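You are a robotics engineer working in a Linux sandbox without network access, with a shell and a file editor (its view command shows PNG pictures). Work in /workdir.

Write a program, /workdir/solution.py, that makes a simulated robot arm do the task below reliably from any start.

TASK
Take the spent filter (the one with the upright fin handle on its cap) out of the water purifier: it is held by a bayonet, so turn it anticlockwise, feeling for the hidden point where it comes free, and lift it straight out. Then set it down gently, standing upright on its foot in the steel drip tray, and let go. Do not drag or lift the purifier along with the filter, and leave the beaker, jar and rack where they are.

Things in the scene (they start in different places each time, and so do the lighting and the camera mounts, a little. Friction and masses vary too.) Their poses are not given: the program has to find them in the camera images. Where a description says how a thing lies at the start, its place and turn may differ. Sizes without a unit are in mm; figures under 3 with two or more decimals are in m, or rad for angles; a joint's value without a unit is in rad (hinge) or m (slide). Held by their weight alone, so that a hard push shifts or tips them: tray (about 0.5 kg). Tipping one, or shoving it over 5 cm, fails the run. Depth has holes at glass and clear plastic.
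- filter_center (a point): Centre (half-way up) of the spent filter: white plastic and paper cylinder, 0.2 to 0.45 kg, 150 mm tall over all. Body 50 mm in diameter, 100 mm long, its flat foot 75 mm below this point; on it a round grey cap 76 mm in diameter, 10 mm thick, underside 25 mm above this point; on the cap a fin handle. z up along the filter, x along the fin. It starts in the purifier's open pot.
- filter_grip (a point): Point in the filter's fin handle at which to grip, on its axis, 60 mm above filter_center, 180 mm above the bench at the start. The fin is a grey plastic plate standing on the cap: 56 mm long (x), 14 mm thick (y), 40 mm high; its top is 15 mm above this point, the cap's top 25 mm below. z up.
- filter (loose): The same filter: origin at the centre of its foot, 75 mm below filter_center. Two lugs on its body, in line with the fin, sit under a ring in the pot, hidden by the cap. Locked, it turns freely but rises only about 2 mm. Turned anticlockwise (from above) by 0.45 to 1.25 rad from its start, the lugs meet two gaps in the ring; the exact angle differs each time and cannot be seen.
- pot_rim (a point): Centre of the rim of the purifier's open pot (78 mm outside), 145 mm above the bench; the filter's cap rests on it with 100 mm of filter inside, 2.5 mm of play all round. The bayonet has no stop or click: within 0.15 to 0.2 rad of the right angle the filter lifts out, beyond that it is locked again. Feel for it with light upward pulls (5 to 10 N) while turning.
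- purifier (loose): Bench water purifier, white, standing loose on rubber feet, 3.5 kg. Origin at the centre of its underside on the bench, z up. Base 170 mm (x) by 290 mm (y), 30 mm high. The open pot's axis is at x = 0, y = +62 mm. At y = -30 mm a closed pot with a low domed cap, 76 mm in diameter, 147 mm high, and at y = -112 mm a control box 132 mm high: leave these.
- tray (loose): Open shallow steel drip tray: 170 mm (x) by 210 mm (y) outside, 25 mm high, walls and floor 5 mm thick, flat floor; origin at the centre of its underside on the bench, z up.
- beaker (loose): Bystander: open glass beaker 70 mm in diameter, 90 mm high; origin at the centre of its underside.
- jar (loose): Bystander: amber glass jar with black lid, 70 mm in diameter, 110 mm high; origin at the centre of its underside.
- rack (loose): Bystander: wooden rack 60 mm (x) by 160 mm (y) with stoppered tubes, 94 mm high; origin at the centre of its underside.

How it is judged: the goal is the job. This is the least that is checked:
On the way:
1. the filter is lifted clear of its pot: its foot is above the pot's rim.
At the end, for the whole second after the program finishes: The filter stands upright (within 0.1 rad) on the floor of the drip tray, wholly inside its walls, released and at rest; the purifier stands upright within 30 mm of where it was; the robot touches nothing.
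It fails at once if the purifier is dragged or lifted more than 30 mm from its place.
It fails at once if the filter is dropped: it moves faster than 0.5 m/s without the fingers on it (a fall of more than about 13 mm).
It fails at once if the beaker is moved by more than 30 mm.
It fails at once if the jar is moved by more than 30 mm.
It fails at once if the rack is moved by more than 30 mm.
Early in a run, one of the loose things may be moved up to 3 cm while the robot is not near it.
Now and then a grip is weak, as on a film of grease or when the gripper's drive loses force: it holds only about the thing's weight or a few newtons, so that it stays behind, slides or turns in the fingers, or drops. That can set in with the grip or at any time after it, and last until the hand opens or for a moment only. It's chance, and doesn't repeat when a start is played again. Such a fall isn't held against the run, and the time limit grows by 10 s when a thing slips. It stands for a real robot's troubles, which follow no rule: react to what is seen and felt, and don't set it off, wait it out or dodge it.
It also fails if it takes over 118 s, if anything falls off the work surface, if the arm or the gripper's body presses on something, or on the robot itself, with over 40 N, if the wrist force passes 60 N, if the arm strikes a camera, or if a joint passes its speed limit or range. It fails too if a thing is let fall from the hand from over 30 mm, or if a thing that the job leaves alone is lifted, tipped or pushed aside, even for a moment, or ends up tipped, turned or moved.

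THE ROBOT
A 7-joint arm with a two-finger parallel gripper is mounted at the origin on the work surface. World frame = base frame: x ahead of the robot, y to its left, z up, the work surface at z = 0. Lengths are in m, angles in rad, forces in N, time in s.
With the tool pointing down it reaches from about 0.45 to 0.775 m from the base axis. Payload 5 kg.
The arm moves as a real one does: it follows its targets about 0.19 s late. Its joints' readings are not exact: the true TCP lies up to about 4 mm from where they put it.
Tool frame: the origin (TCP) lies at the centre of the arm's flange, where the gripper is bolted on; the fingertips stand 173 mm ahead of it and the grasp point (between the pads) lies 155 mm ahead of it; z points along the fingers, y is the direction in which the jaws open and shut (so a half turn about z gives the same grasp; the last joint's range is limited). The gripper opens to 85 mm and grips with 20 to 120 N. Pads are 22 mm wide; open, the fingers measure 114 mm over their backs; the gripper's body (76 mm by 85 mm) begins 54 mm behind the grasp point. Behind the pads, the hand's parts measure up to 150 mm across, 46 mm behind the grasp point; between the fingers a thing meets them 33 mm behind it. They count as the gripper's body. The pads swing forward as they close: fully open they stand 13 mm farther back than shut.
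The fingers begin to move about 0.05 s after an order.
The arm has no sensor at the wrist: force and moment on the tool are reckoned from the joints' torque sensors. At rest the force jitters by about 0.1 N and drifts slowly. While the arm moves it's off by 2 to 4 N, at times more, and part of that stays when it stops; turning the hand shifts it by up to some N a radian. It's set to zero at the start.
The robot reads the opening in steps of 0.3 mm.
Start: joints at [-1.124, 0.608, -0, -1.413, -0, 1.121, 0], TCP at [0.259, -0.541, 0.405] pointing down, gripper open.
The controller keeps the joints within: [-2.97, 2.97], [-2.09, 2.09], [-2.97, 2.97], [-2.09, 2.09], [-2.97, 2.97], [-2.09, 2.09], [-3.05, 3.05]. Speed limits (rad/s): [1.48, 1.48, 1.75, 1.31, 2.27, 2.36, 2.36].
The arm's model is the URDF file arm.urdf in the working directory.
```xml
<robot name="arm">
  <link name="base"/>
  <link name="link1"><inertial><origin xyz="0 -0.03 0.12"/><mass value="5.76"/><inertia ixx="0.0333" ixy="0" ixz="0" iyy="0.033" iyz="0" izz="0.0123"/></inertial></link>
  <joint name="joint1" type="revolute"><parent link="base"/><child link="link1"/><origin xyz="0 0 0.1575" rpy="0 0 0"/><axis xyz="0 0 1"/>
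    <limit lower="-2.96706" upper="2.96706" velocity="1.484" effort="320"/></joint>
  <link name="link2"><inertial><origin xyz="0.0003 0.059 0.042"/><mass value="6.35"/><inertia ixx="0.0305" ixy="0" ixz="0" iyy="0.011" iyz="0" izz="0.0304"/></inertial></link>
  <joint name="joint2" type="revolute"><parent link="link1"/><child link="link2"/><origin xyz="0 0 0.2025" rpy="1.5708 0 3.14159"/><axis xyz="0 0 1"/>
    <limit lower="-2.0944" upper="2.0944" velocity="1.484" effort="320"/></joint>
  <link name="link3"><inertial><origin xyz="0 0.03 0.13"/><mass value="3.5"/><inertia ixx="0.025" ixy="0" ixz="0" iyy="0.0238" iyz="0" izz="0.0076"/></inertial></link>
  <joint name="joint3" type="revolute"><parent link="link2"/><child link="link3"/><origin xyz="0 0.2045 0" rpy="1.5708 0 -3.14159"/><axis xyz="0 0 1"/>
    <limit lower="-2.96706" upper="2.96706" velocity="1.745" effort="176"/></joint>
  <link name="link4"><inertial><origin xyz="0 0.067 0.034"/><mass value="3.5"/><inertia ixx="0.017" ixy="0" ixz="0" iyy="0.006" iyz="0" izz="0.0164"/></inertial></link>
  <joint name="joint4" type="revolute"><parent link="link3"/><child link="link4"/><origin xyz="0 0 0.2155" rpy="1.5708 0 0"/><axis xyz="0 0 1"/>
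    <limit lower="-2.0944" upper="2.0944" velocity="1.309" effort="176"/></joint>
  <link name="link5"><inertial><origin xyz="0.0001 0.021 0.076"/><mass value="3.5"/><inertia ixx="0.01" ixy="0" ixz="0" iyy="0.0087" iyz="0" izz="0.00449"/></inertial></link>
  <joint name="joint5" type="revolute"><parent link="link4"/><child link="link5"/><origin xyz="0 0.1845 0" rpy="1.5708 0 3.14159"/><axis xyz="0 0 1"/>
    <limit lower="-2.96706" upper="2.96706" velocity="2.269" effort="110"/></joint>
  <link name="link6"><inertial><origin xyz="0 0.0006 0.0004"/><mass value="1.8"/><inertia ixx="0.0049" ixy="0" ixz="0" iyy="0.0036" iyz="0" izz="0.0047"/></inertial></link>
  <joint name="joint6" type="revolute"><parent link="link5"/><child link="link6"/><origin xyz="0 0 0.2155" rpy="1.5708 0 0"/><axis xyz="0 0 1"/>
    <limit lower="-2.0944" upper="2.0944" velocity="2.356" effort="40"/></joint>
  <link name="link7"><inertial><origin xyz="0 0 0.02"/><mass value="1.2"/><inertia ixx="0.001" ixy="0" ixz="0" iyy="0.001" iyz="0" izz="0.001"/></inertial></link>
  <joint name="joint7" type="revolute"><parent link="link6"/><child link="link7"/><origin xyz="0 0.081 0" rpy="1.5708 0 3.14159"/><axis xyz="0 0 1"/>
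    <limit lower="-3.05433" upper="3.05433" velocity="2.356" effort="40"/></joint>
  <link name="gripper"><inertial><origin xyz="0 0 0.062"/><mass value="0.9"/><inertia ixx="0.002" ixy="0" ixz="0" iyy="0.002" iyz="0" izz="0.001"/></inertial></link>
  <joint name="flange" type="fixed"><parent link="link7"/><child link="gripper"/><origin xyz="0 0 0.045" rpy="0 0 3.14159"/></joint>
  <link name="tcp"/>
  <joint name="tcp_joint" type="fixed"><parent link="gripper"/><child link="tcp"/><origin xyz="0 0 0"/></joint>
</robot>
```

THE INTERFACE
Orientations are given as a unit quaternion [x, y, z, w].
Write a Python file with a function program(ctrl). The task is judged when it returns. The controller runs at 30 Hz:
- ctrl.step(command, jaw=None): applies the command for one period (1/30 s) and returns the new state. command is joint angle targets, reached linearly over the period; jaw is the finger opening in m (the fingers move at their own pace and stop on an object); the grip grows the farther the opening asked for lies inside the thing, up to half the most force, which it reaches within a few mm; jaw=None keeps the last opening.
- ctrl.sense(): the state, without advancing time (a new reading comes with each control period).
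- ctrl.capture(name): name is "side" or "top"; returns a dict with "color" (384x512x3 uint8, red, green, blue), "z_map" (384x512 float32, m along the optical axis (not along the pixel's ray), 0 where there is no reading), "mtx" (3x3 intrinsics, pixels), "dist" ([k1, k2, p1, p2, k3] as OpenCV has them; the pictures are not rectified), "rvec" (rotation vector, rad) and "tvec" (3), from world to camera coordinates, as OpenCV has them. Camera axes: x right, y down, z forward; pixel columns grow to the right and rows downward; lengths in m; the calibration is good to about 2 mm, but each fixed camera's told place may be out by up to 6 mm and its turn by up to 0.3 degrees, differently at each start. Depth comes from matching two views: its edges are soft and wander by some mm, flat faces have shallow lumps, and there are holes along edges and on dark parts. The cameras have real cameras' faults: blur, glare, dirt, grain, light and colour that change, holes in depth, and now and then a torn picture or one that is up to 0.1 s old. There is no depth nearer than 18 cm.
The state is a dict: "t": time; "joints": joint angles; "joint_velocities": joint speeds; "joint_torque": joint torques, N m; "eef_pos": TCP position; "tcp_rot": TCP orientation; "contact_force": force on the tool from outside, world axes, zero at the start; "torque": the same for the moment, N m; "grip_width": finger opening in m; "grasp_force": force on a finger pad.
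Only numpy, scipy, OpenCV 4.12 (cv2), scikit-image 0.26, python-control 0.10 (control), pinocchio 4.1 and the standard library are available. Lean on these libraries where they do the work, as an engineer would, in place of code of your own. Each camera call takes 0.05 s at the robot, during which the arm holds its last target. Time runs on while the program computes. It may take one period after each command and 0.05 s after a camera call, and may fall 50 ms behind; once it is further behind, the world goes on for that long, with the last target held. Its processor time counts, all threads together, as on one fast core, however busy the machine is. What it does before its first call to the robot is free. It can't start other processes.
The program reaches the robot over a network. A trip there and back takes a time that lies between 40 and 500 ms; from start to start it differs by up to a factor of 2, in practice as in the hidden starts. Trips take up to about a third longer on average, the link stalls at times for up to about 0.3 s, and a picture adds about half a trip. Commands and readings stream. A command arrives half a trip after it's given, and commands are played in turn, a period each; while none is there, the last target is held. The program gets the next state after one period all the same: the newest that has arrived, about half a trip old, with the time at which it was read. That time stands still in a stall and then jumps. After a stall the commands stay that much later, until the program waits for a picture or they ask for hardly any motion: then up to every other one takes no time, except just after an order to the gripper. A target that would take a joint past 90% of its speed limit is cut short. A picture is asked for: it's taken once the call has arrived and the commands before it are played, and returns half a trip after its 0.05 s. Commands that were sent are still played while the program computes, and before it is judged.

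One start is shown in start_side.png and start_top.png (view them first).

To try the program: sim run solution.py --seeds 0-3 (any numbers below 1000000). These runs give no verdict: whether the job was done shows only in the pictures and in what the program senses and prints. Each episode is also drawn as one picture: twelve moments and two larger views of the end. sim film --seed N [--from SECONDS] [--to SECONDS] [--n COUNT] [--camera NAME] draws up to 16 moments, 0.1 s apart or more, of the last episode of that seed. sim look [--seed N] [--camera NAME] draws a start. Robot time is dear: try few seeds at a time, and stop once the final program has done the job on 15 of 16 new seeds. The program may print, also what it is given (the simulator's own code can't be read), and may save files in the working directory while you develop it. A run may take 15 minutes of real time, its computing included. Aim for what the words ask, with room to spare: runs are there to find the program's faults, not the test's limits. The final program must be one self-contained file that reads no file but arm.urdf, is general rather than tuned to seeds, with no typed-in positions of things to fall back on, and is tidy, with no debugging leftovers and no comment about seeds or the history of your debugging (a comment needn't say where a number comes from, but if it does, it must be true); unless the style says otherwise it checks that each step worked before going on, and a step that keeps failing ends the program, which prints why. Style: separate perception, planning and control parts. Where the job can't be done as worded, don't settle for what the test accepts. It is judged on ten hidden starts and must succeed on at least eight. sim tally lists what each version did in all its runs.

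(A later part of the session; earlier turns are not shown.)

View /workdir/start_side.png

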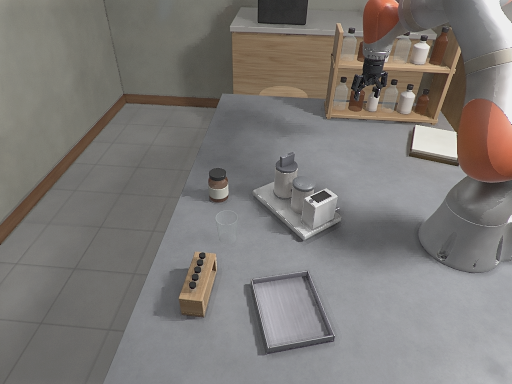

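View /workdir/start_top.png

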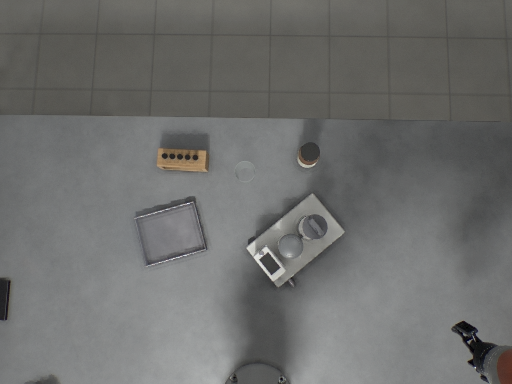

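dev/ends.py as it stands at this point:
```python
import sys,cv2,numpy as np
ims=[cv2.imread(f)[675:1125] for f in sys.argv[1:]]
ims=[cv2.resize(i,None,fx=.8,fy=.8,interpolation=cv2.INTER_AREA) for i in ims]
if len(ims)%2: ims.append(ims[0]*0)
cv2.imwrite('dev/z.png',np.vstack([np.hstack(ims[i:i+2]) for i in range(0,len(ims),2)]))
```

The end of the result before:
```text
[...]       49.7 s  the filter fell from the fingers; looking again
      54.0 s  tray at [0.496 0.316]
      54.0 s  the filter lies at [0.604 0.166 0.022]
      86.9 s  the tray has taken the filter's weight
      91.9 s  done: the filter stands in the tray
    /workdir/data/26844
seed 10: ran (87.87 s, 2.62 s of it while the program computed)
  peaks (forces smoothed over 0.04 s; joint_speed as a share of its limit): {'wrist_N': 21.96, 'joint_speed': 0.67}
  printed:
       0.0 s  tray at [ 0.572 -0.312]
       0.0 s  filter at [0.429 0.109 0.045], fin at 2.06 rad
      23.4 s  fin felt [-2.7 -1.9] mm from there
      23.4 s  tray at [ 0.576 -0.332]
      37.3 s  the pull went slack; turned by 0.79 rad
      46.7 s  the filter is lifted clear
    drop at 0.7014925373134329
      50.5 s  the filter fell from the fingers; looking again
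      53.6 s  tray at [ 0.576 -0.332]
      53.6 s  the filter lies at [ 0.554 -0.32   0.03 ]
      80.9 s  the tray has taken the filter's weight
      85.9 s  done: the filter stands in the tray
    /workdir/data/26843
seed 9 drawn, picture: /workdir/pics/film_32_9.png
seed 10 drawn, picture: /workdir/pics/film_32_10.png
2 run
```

```bash
cd /workdir; python dev/plot.py data/26843.log dev/p0.png 6 88 30 190; md5sum solution.py; sim run solution.py --seeds 200-203; python dev/ends.py pics/film_*_20[0-3].png pics/film_32_*
```

View /workdir/dev/p0.png

View /workdir/dev/z.png

```text
7605f19a899776aed6fddacc127a701c  solution.py
seed 200: ran (73.03 s, 1.94 s of it while the program computed)
  peaks (forces smoothed over 0.04 s; joint_speed as a share of its limit): {'wrist_N': 14.18, 'joint_speed': 0.66}
  printed:
       0.0 s  tray at [ 0.612 -0.156]
       0.0 s  filter at [0.484 0.235 0.045], fin at 2.03 rad
      23.6 s  fin felt [ 2.6 -1.9] mm from there
      23.6 s  tray at [ 0.608 -0.132]
      39.6 s  the pull went slack; turned by 1.11 rad
      49.0 s  the filter is lifted clear
      53.3 s  over the tray, slid by 4 mm
      66.8 s  the tray has taken the filter's weight
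      71.1 s  done: the filter stands in the tray
seed 201: ran (65.43 s, 1.97 s of it while the program computed)
  peaks (forces smoothed over 0.04 s; joint_speed as a share of its limit): {'wrist_N': 15.16, 'joint_speed': 0.67}
  printed:
       0.0 s  tray at [ 0.556 -0.252]
       0.0 s  filter at [0.429 0.209 0.045], fin at -2.68 rad
      22.7 s  fin felt [-1.8 -3.6] mm from there
      22.7 s  tray at [ 0.544 -0.272]
      34.7 s  the pull went slack; turned by 0.47 rad
      44.2 s  the filter is lifted clear
      48.3 s  over the tray, slid by 0 mm
      59.5 s  the tray has taken the filter's weight
      63.6 s  done: the filter stands in the tray
seed 202: ran (67.86 s, 1.76 s of it while the program computed)
  peaks (forces smoothed over 0.04 s; joint_speed as a share of its limit): {'wrist_N': 12.86, 'joint_speed': 0.67}
  printed:
       0.0 s  tray at [ 0.576 -0.208]
       0.0 s  filter at [0.428 0.373 0.045], fin at -2.45 rad
      24.6 s  fin felt [ 1.2 -2.1] mm from there
      24.6 s  tray at [ 0.56  -0.192]
      38.0 s  the pull went slack; turned by 0.70 rad
      47.5 s  the filter is lifted clear
      51.5 s  over the tray, slid by -1 mm
      61.8 s  the tray has taken the filter's weight
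      65.8 s  done: the filter stands in the tray
seed 203: ran (68.83 s, 1.88 s of it while the program computed)
  peaks (forces smoothed over 0.04 s; joint_speed as a share of its limit): {'wrist_N': 11.08, 'joint_speed': 0.66}
  printed:
       0.0 s  tray at [ 0.576 -0.22 ]
       0.0 s  filter at [0.645 0.267 0.045], fin at -2.93 rad
      22.8 s  fin felt [ 4.2 -2.5] mm from there
      22.8 s  tray at [ 0.596 -0.216]
      37.7 s  the pull went slack; turned by 0.93 rad
      47.2 s  the filter is lifted clear
      51.2 s  over the tray, slid by -0 mm
      62.6 s  the tray has taken the filter's weight
      66.9 s  done: the filter stands in the tray
seed 200 drawn, picture: /workdir/pics/film_36_200.png
seed 201 drawn, picture: /workdir/pics/film_36_201.png
seed 202 drawn, picture: /workdir/pics/film_36_202.png
seed 203 drawn, picture: /workdir/pics/film_36_203.png
4 run
```

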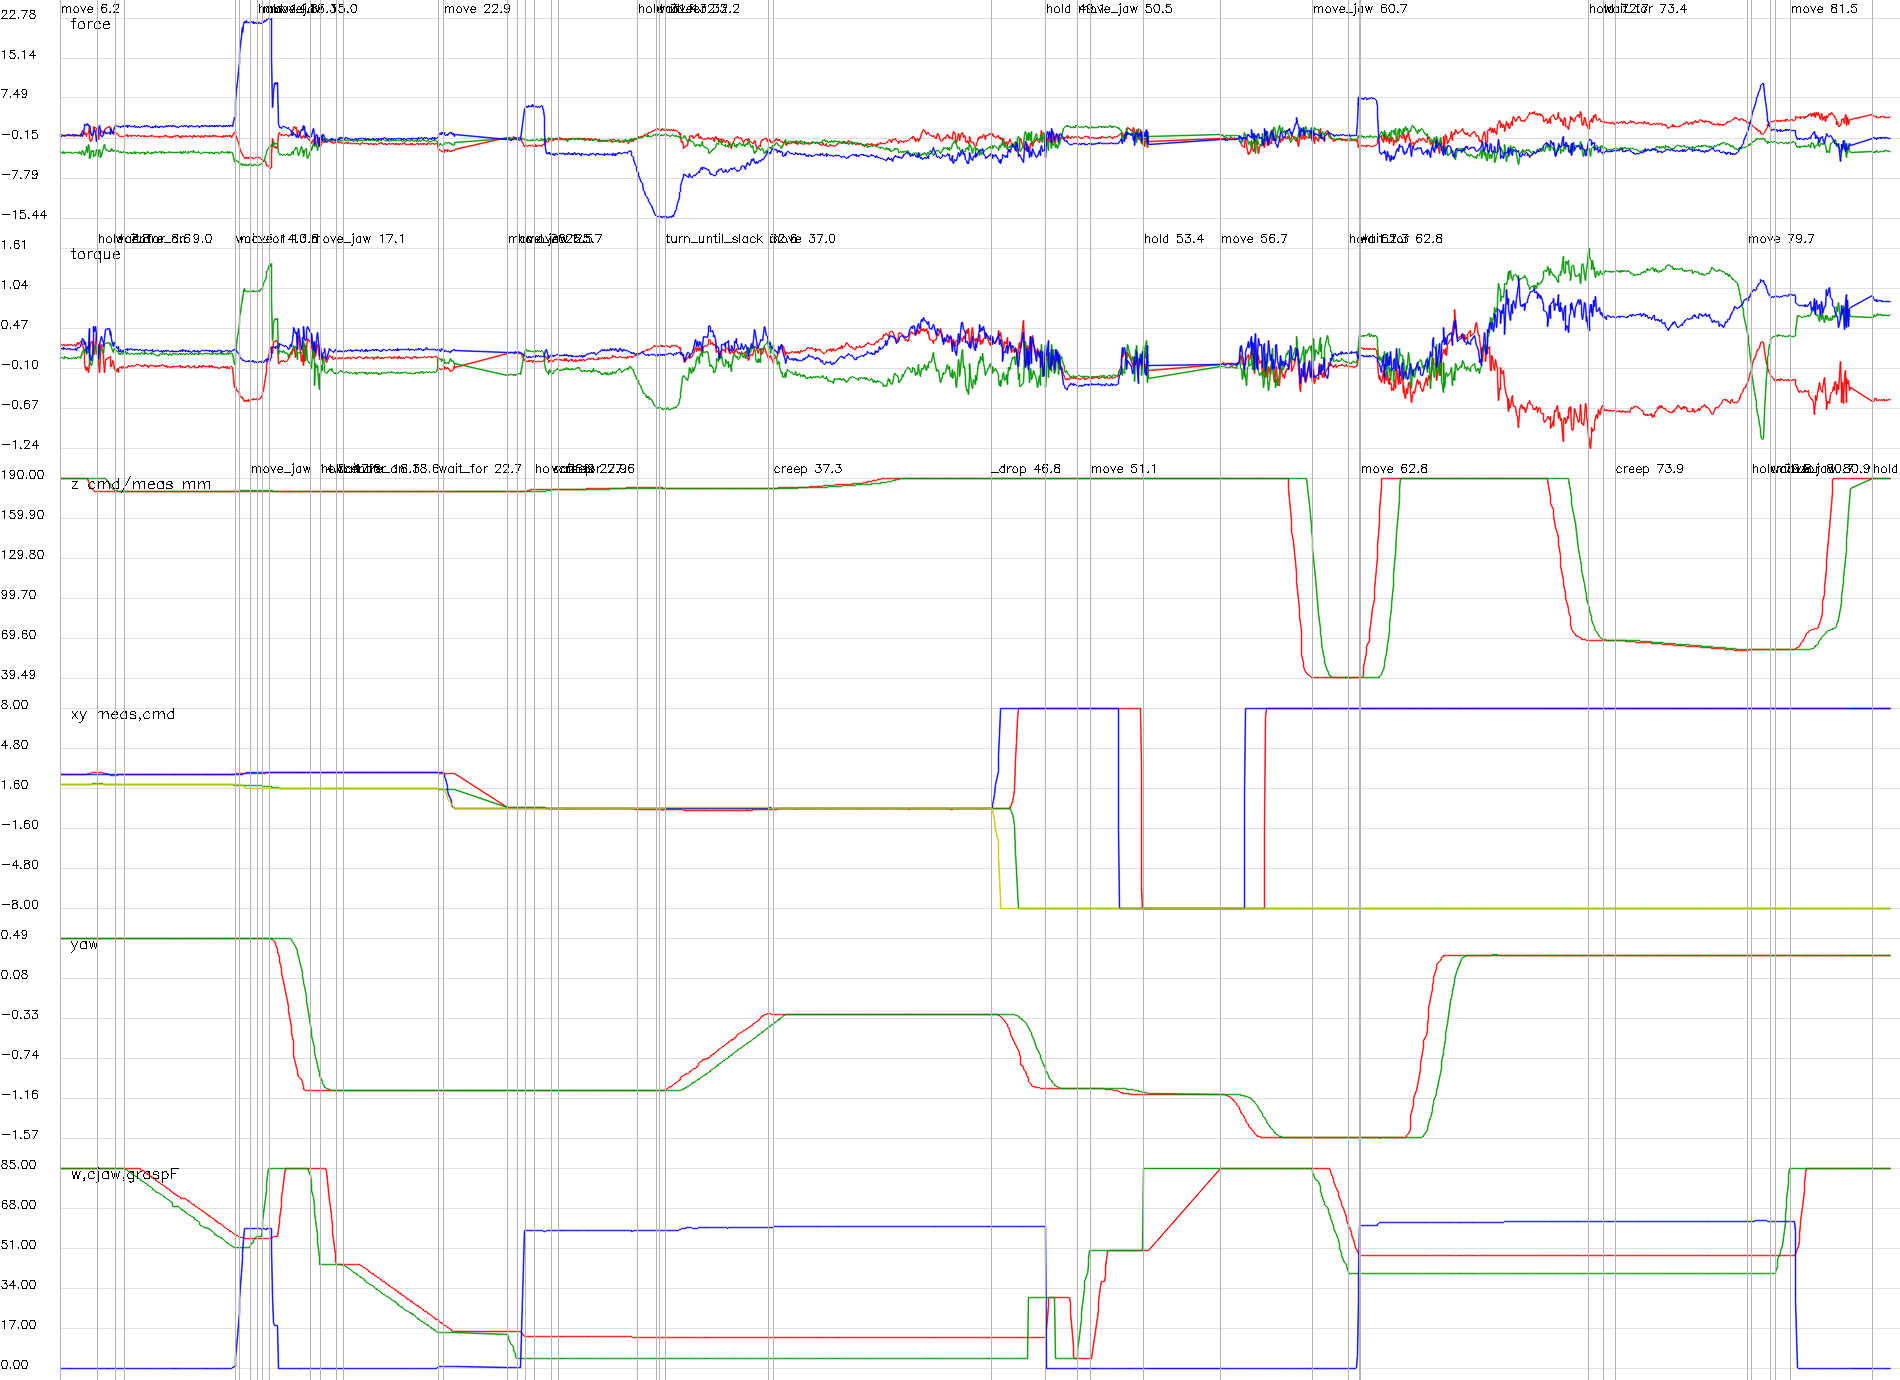

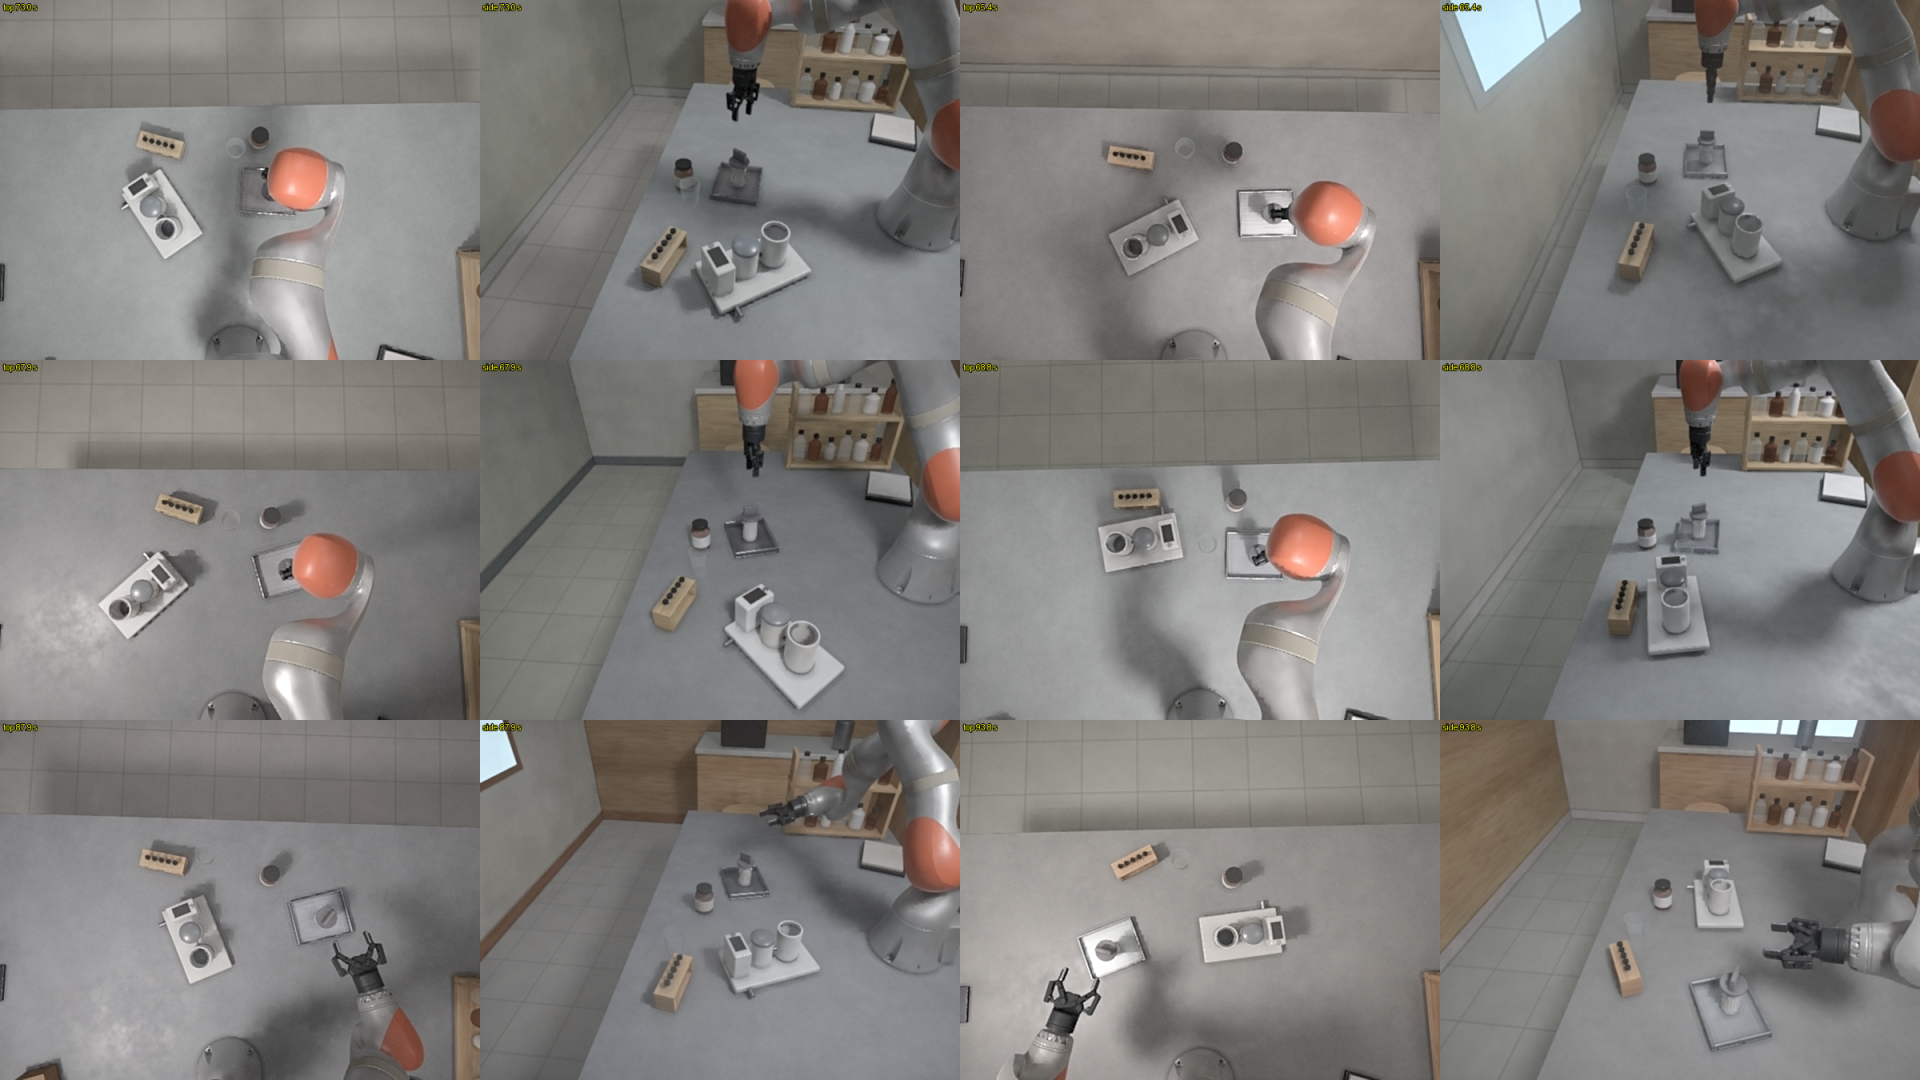

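```bash
cd /workdir; sim run solution.py --seeds 204-209 | grep -v "drawn\|tray at\|printed"; python dev/ends.py pics/film_*_20[4-9].png
```

View /workdir/dev/z.png

```text
seed 204: ran (69.68 s, 2.02 s of it while the program computed)
  peaks (forces smoothed over 0.04 s; joint_speed as a share of its limit): {'wrist_N': 12.7, 'joint_speed': 0.67}
       0.0 s  filter at [0.487 0.412 0.045], fin at -3.07 rad
      24.9 s  fin felt [ 0.  -1.8] mm from there
      38.2 s  the pull went slack; turned by 0.64 rad
      47.6 s  the filter is lifted clear
      51.7 s  over the tray, slid by 0 mm
      63.5 s  the tray has taken the filter's weight
      67.8 s  done: the filter stands in the tray
seed 205: ran (67.47 s, 2.17 s of it while the program computed)
  peaks (forces smoothed over 0.04 s; joint_speed as a share of its limit): {'wrist_N': 15.31, 'joint_speed': 0.67}
       0.0 s  filter at [0.467 0.116 0.045], fin at 1.12 rad
      22.6 s  fin felt [-0.1 -5.9] mm from there
      37.6 s  the pull went slack; turned by 0.96 rad
      47.2 s  the filter is lifted clear
      51.2 s  over the tray, slid by -2 mm
      61.2 s  the tray has taken the filter's weight
      65.6 s  done: the filter stands in the tray
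seed 206: ran (63.18 s, 2.17 s of it while the program computed)
  peaks (forces smoothed over 0.04 s; joint_speed as a share of its limit): {'wrist_N': 12.43, 'joint_speed': 0.66}
       0.0 s  filter at [0.524 0.184 0.045], fin at 1.31 rad
      22.7 s  fin felt [ 0.7 -4.3] mm from there
      34.1 s  the pull went slack; turned by 0.41 rad
      43.6 s  the filter is lifted clear
      47.8 s  over the tray, slid by -2 mm
      57.2 s  the tray has taken the filter's weight
      61.4 s  done: the filter stands in the tray
seed 207: ran (65.29 s, 2.13 s of it while the program computed)
  peaks (forces smoothed over 0.04 s; joint_speed as a share of its limit): {'wrist_N': 13.87, 'joint_speed': 0.67}
       0.0 s  filter at [0.375 0.285 0.045], fin at 1.74 rad
      22.7 s  fin felt [ 1.7 -3.7] mm from there
      35.0 s  the pull went slack; turned by 0.70 rad
      44.5 s  the filter is lifted clear
      48.5 s  over the tray, slid by 1 mm
      59.6 s  the tray has taken the filter's weight
      63.6 s  done: the filter stands in the tray
seed 208: ran (66.69 s, 1.53 s of it while the program computed)
  peaks (forces smoothed over 0.04 s; joint_speed as a share of its limit): {'wrist_N': 12.47, 'joint_speed': 0.66}
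       0.0 s  filter at [0.546 0.242 0.045], fin at 1.30 rad
      23.2 s  fin felt [-1.5 -2.8] mm from there
      36.4 s  the pull went slack; turned by 0.68 rad
      45.8 s  the filter is lifted clear
      49.9 s  over the tray, slid by -1 mm
      60.4 s  the tray has taken the filter's weight
      64.6 s  done: the filter stands in the tray
seed 209: ran (65.06 s, 1.51 s of it while the program computed)
  peaks (forces smoothed over 0.04 s; joint_speed as a share of its limit): {'wrist_N': 11.31, 'joint_speed': 0.66}
       0.0 s  filter at [ 0.658 -0.094  0.045], fin at 2.54 rad
      22.3 s  fin felt [-1.4 -0. ] mm from there
      35.2 s  the pull went slack; turned by 0.76 rad
      44.6 s  the filter is lifted clear
      48.8 s  over the tray, slid by -1 mm
      59.2 s  the tray has taken the filter's weight
      63.3 s  done: the filter stands in the tray
6 run
```

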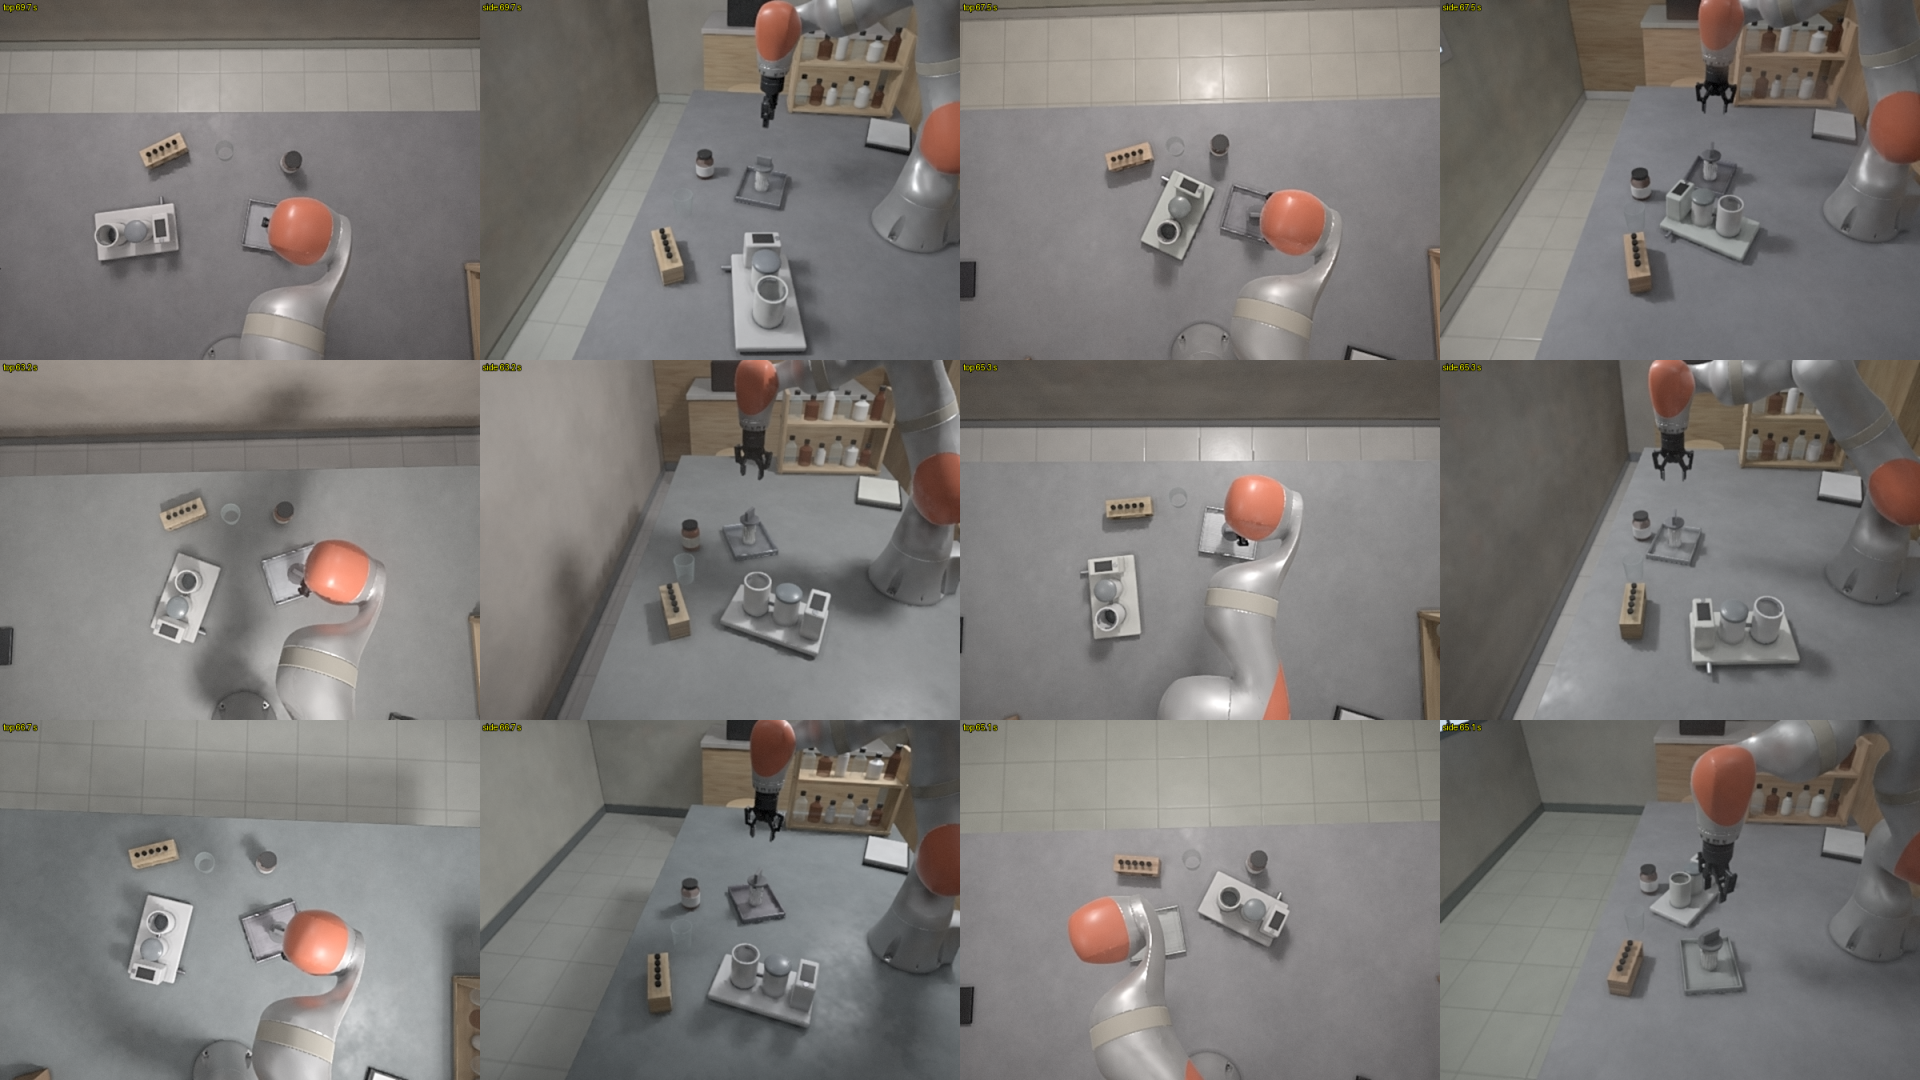

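```bash
cd /workdir; sim run solution.py --seeds 210-215 | grep -v "drawn\|tray at\|printed"; python dev/ends.py pics/film_*_21[0-5].png; md5sum solution.py; sim tally; sed -n 1,60p solution.py; grep -n -i "seed\|debug\|todo" solution.py
```

View /workdir/dev/z.png

```text
seed 210: ran (67.18 s, 2.23 s of it while the program computed)
  peaks (forces smoothed over 0.04 s; joint_speed as a share of its limit): {'wrist_N': 15.78, 'joint_speed': 0.66}
       0.0 s  filter at [ 0.49  -0.27   0.045], fin at 1.46 rad
      22.6 s  fin felt [-3.  -0.5] mm from there
      36.5 s  the pull went slack; turned by 0.91 rad
      46.0 s  the filter is lifted clear
      50.1 s  over the tray, slid by 1 mm
      61.4 s  the tray has taken the filter's weight
      65.5 s  done: the filter stands in the tray
seed 211: ran (63.22 s, 2.48 s of it while the program computed)
  peaks (forces smoothed over 0.04 s; joint_speed as a share of its limit): {'wrist_N': 10.0, 'joint_speed': 0.67}
       0.0 s  filter at [0.611 0.238 0.045], fin at -2.97 rad
      22.2 s  fin felt [ 2.5 -2.4] mm from there
      35.3 s  the pull went slack; turned by 0.85 rad
      44.7 s  the filter is lifted clear
      48.7 s  over the tray, slid by -3 mm
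      57.6 s  the tray has taken the filter's weight
      61.6 s  done: the filter stands in the tray
seed 212: ran (66.94 s, 2.46 s of it while the program computed)
  peaks (forces smoothed over 0.04 s; joint_speed as a share of its limit): {'wrist_N': 15.81, 'joint_speed': 0.59}
       0.0 s  filter at [ 0.465 -0.203  0.045], fin at -2.54 rad
      23.6 s  fin felt [-1.5 -2.7] mm from there
      37.3 s  the pull went slack; turned by 0.74 rad
      47.6 s  the filter is lifted clear
      51.7 s  over the tray, slid by -4 mm
      60.7 s  the tray has taken the filter's weight
      65.1 s  done: the filter stands in the tray
seed 213: ran (68.2 s, 2.49 s of it while the program computed)
  peaks (forces smoothed over 0.04 s; joint_speed as a share of its limit): {'wrist_N': 12.04, 'joint_speed': 0.66}
       0.0 s  filter at [ 0.61  -0.14   0.045], fin at -2.49 rad
      23.2 s  fin felt [ 3.3 -1.4] mm from there
      38.4 s  the pull went slack; turned by 0.69 rad
      48.0 s  the filter is lifted clear
      52.1 s  over the tray, slid by -0 mm
      62.0 s  the tray has taken the filter's weight
      66.3 s  done: the filter stands in the tray
seed 214: ran (64.78 s, 1.43 s of it while the program computed)
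  peaks (forces smoothed over 0.04 s; joint_speed as a share of its limit): {'wrist_N': 14.97, 'joint_speed': 0.67}
       0.0 s  filter at [0.542 0.27  0.045], fin at 2.21 rad
      21.9 s  fin felt [ 1.6 -4.1] mm from there
      35.0 s  the pull went slack; turned by 0.83 rad
      44.5 s  the filter is lifted clear
      48.6 s  over the tray, slid by -1 mm
      59.0 s  the tray has taken the filter's weight
      63.0 s  done: the filter stands in the tray
seed 215: ran (66.45 s, 1.56 s of it while the program computed)
  peaks (forces smoothed over 0.04 s; joint_speed as a share of its limit): {'wrist_N': 12.25, 'joint_speed': 0.68}
       0.0 s  filter at [0.61  0.162 0.045], fin at 1.96 rad
      22.0 s  fin felt [-3.6 -4.1] mm from there
      37.3 s  the pull went slack; turned by 0.97 rad
      46.8 s  the filter is lifted clear
      50.8 s  over the tray, slid by -5 mm
      60.2 s  the tray has taken the filter's weight
      64.5 s  done: the filter stands in the tray
6 run
7605f19a899776aed6fddacc127a701c  solution.py
version 1, dev/grab.py: 8 runs, on seeds 0-7; peak wrist force 0 N, highest fall 0 mm, largest shift of a thing to be left alone 0 mm
version 2, dev/e1.py: 2 runs, on seeds 0-1; peak wrist force 38 N, highest fall 0 mm, largest shift of a thing to be left alone 47 mm
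version 3, dev/w.py: 3 runs, on seeds 0-2; peak wrist force 16 N, highest fall 0 mm, largest shift of a thing to be left alone 0 mm
version 4, dev/w.py: 2 runs, on seeds 3-4; peak wrist force 60 N, highest fall 150 mm, largest shift of a thing to be left alone 43 mm
version 5, dev/w.py: 3 runs, on seeds 3-5; peak wrist force 13 N, highest fall 136 mm, largest shift of a thing to be left alone 0 mm
version 6, dev/w.py: 3 runs, on seeds 4-6; peak wrist force 13 N, highest fall 0 mm, largest shift of a thing to be left alone 0 mm
version 7, dev/w.py: 3 runs, on seeds 4-6; peak wrist force 14 N, highest fall 136 mm, largest shift of a thing to be left alone 1 mm
version 8, dev/w.py: 1 runs, on seeds 7; peak wrist force 12 N, highest fall 25 mm, largest shift of a thing to be left alone 0 mm
version 9, dev/w.py: 1 runs, on seeds 8; peak wrist force 30 N, highest fall 0 mm, largest shift of a thing to be left alone 8 mm
version 10, dev/w.py: 4 runs, on seeds 100-103; peak wrist force 15 N, highest fall 0 mm, largest shift of a thing to be left alone 0 mm
version 11, dev/w.py: 2 runs, on seeds 9-10; peak wrist force 22 N, highest fall 151 mm, largest shift of a thing to be left alone 0 mm
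version 12, solution.py as it stands: 16 runs, on seeds 200-215; peak wrist force 16 N, highest fall 0 mm, largest shift of a thing to be left alone 0 mm
"""Take the spent filter out of the water purifier and stand it in the drip tray.

The cameras find the filter and the tray; the fingers then feel for the fin's exact
centre, the hand turns it under a light pull until the pull goes slack, lifts it out and
lowers it until the tray takes its weight. If the filter slips from the fingers, it is
looked for and picked up again, from its side if it has toppled.

Parts: perception (pictures to poses), planning (poses to joint paths), control (motion
and force skills) and the job that strings them together. Units: m, rad, N, s.
"""
from collections import deque
from typing import NamedTuple

import cv2
import numpy as np
import pinocchio as pin
from scipy import ndimage, optimize
from scipy.spatial import cKDTree
from scipy.spatial.transform import Rotation

# The filter, with heights from its foot.
BODY_RADIUS, BODY_LENGTH = 0.025, 0.100
CAP_RADIUS, CAP_TOP = 0.038, 0.110
FIN_LENGTH, FIN_THICKNESS, FIN_GRIP, FIN_TOP = 0.056, 0.014, 0.135, 0.150
RESTING_INCLINE = np.arctan2(CAP_RADIUS - BODY_RADIUS, BODY_LENGTH)  # lying on foot and cap
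# The purifier and the tray, with heights from the bench.
POT_RIM, SEATED_FOOT = 0.145, 0.045
TRAY_SIZE, TRAY_HEIGHT, TRAY_WALL = np.array([0.170, 0.210]), 0.025, 0.005
BEAKER_HEIGHT = 0.090
# The robot.
PERIOD = 1 / 30
GRASP_AHEAD = 0.155
JAW_OPEN = 0.085

UP = np.array([0.0, 0.0, 1.0])


class Failure(Exception):
    """The job cannot go on."""


class Retry(Exception):
    """A step did not work; the job goes on from a fresh look at the scene."""


def turn_about_z(angle):
    return Rotation.from_euler("z", angle).as_matrix()


def azimuth(point):
    return np.arctan2(point[1], point[0])


def wrap(angle, period=2 * np.pi):
    return (angle + period / 2) % period - period / 2


def grid(*axes):
    """All combinations of the values on the axes, one to a row."""
    return np.stack(np.meshgrid(*axes, indexing="ij"), -1).reshape(-1, len(axes))
```

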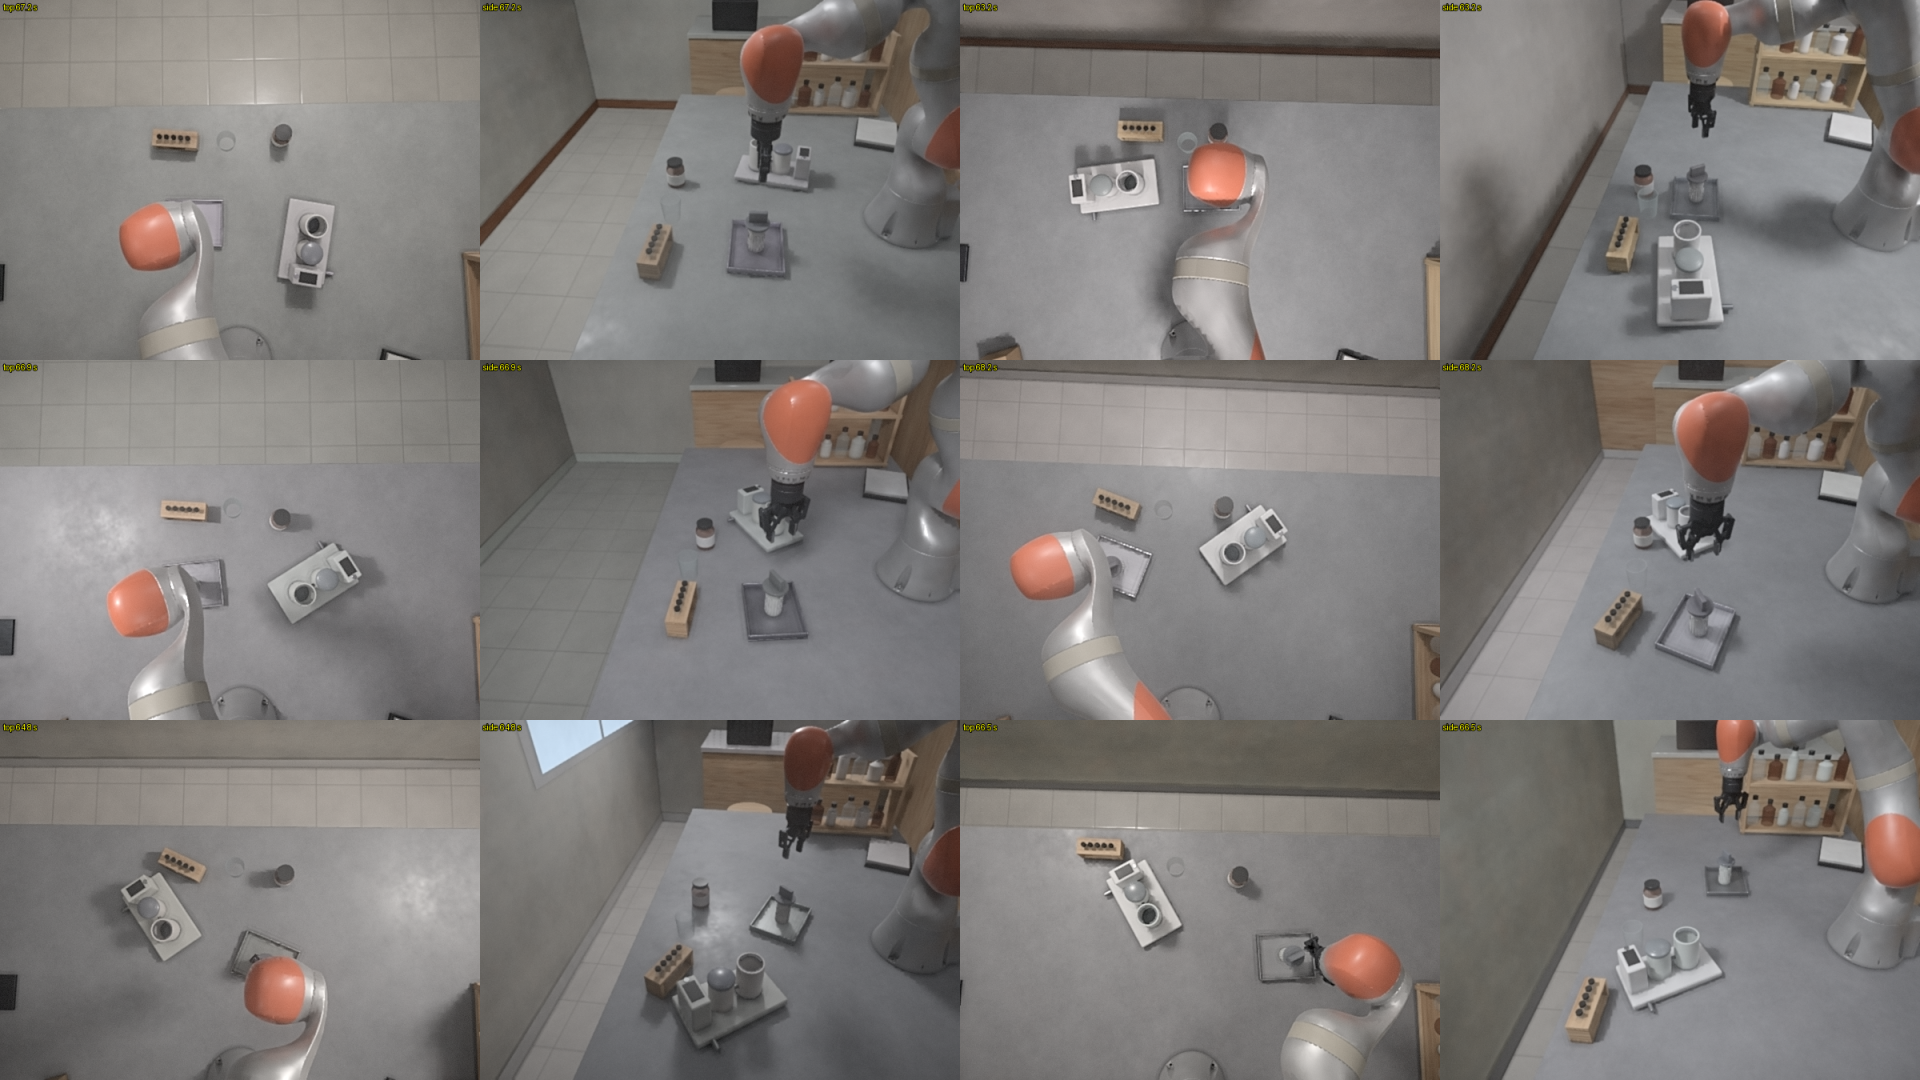

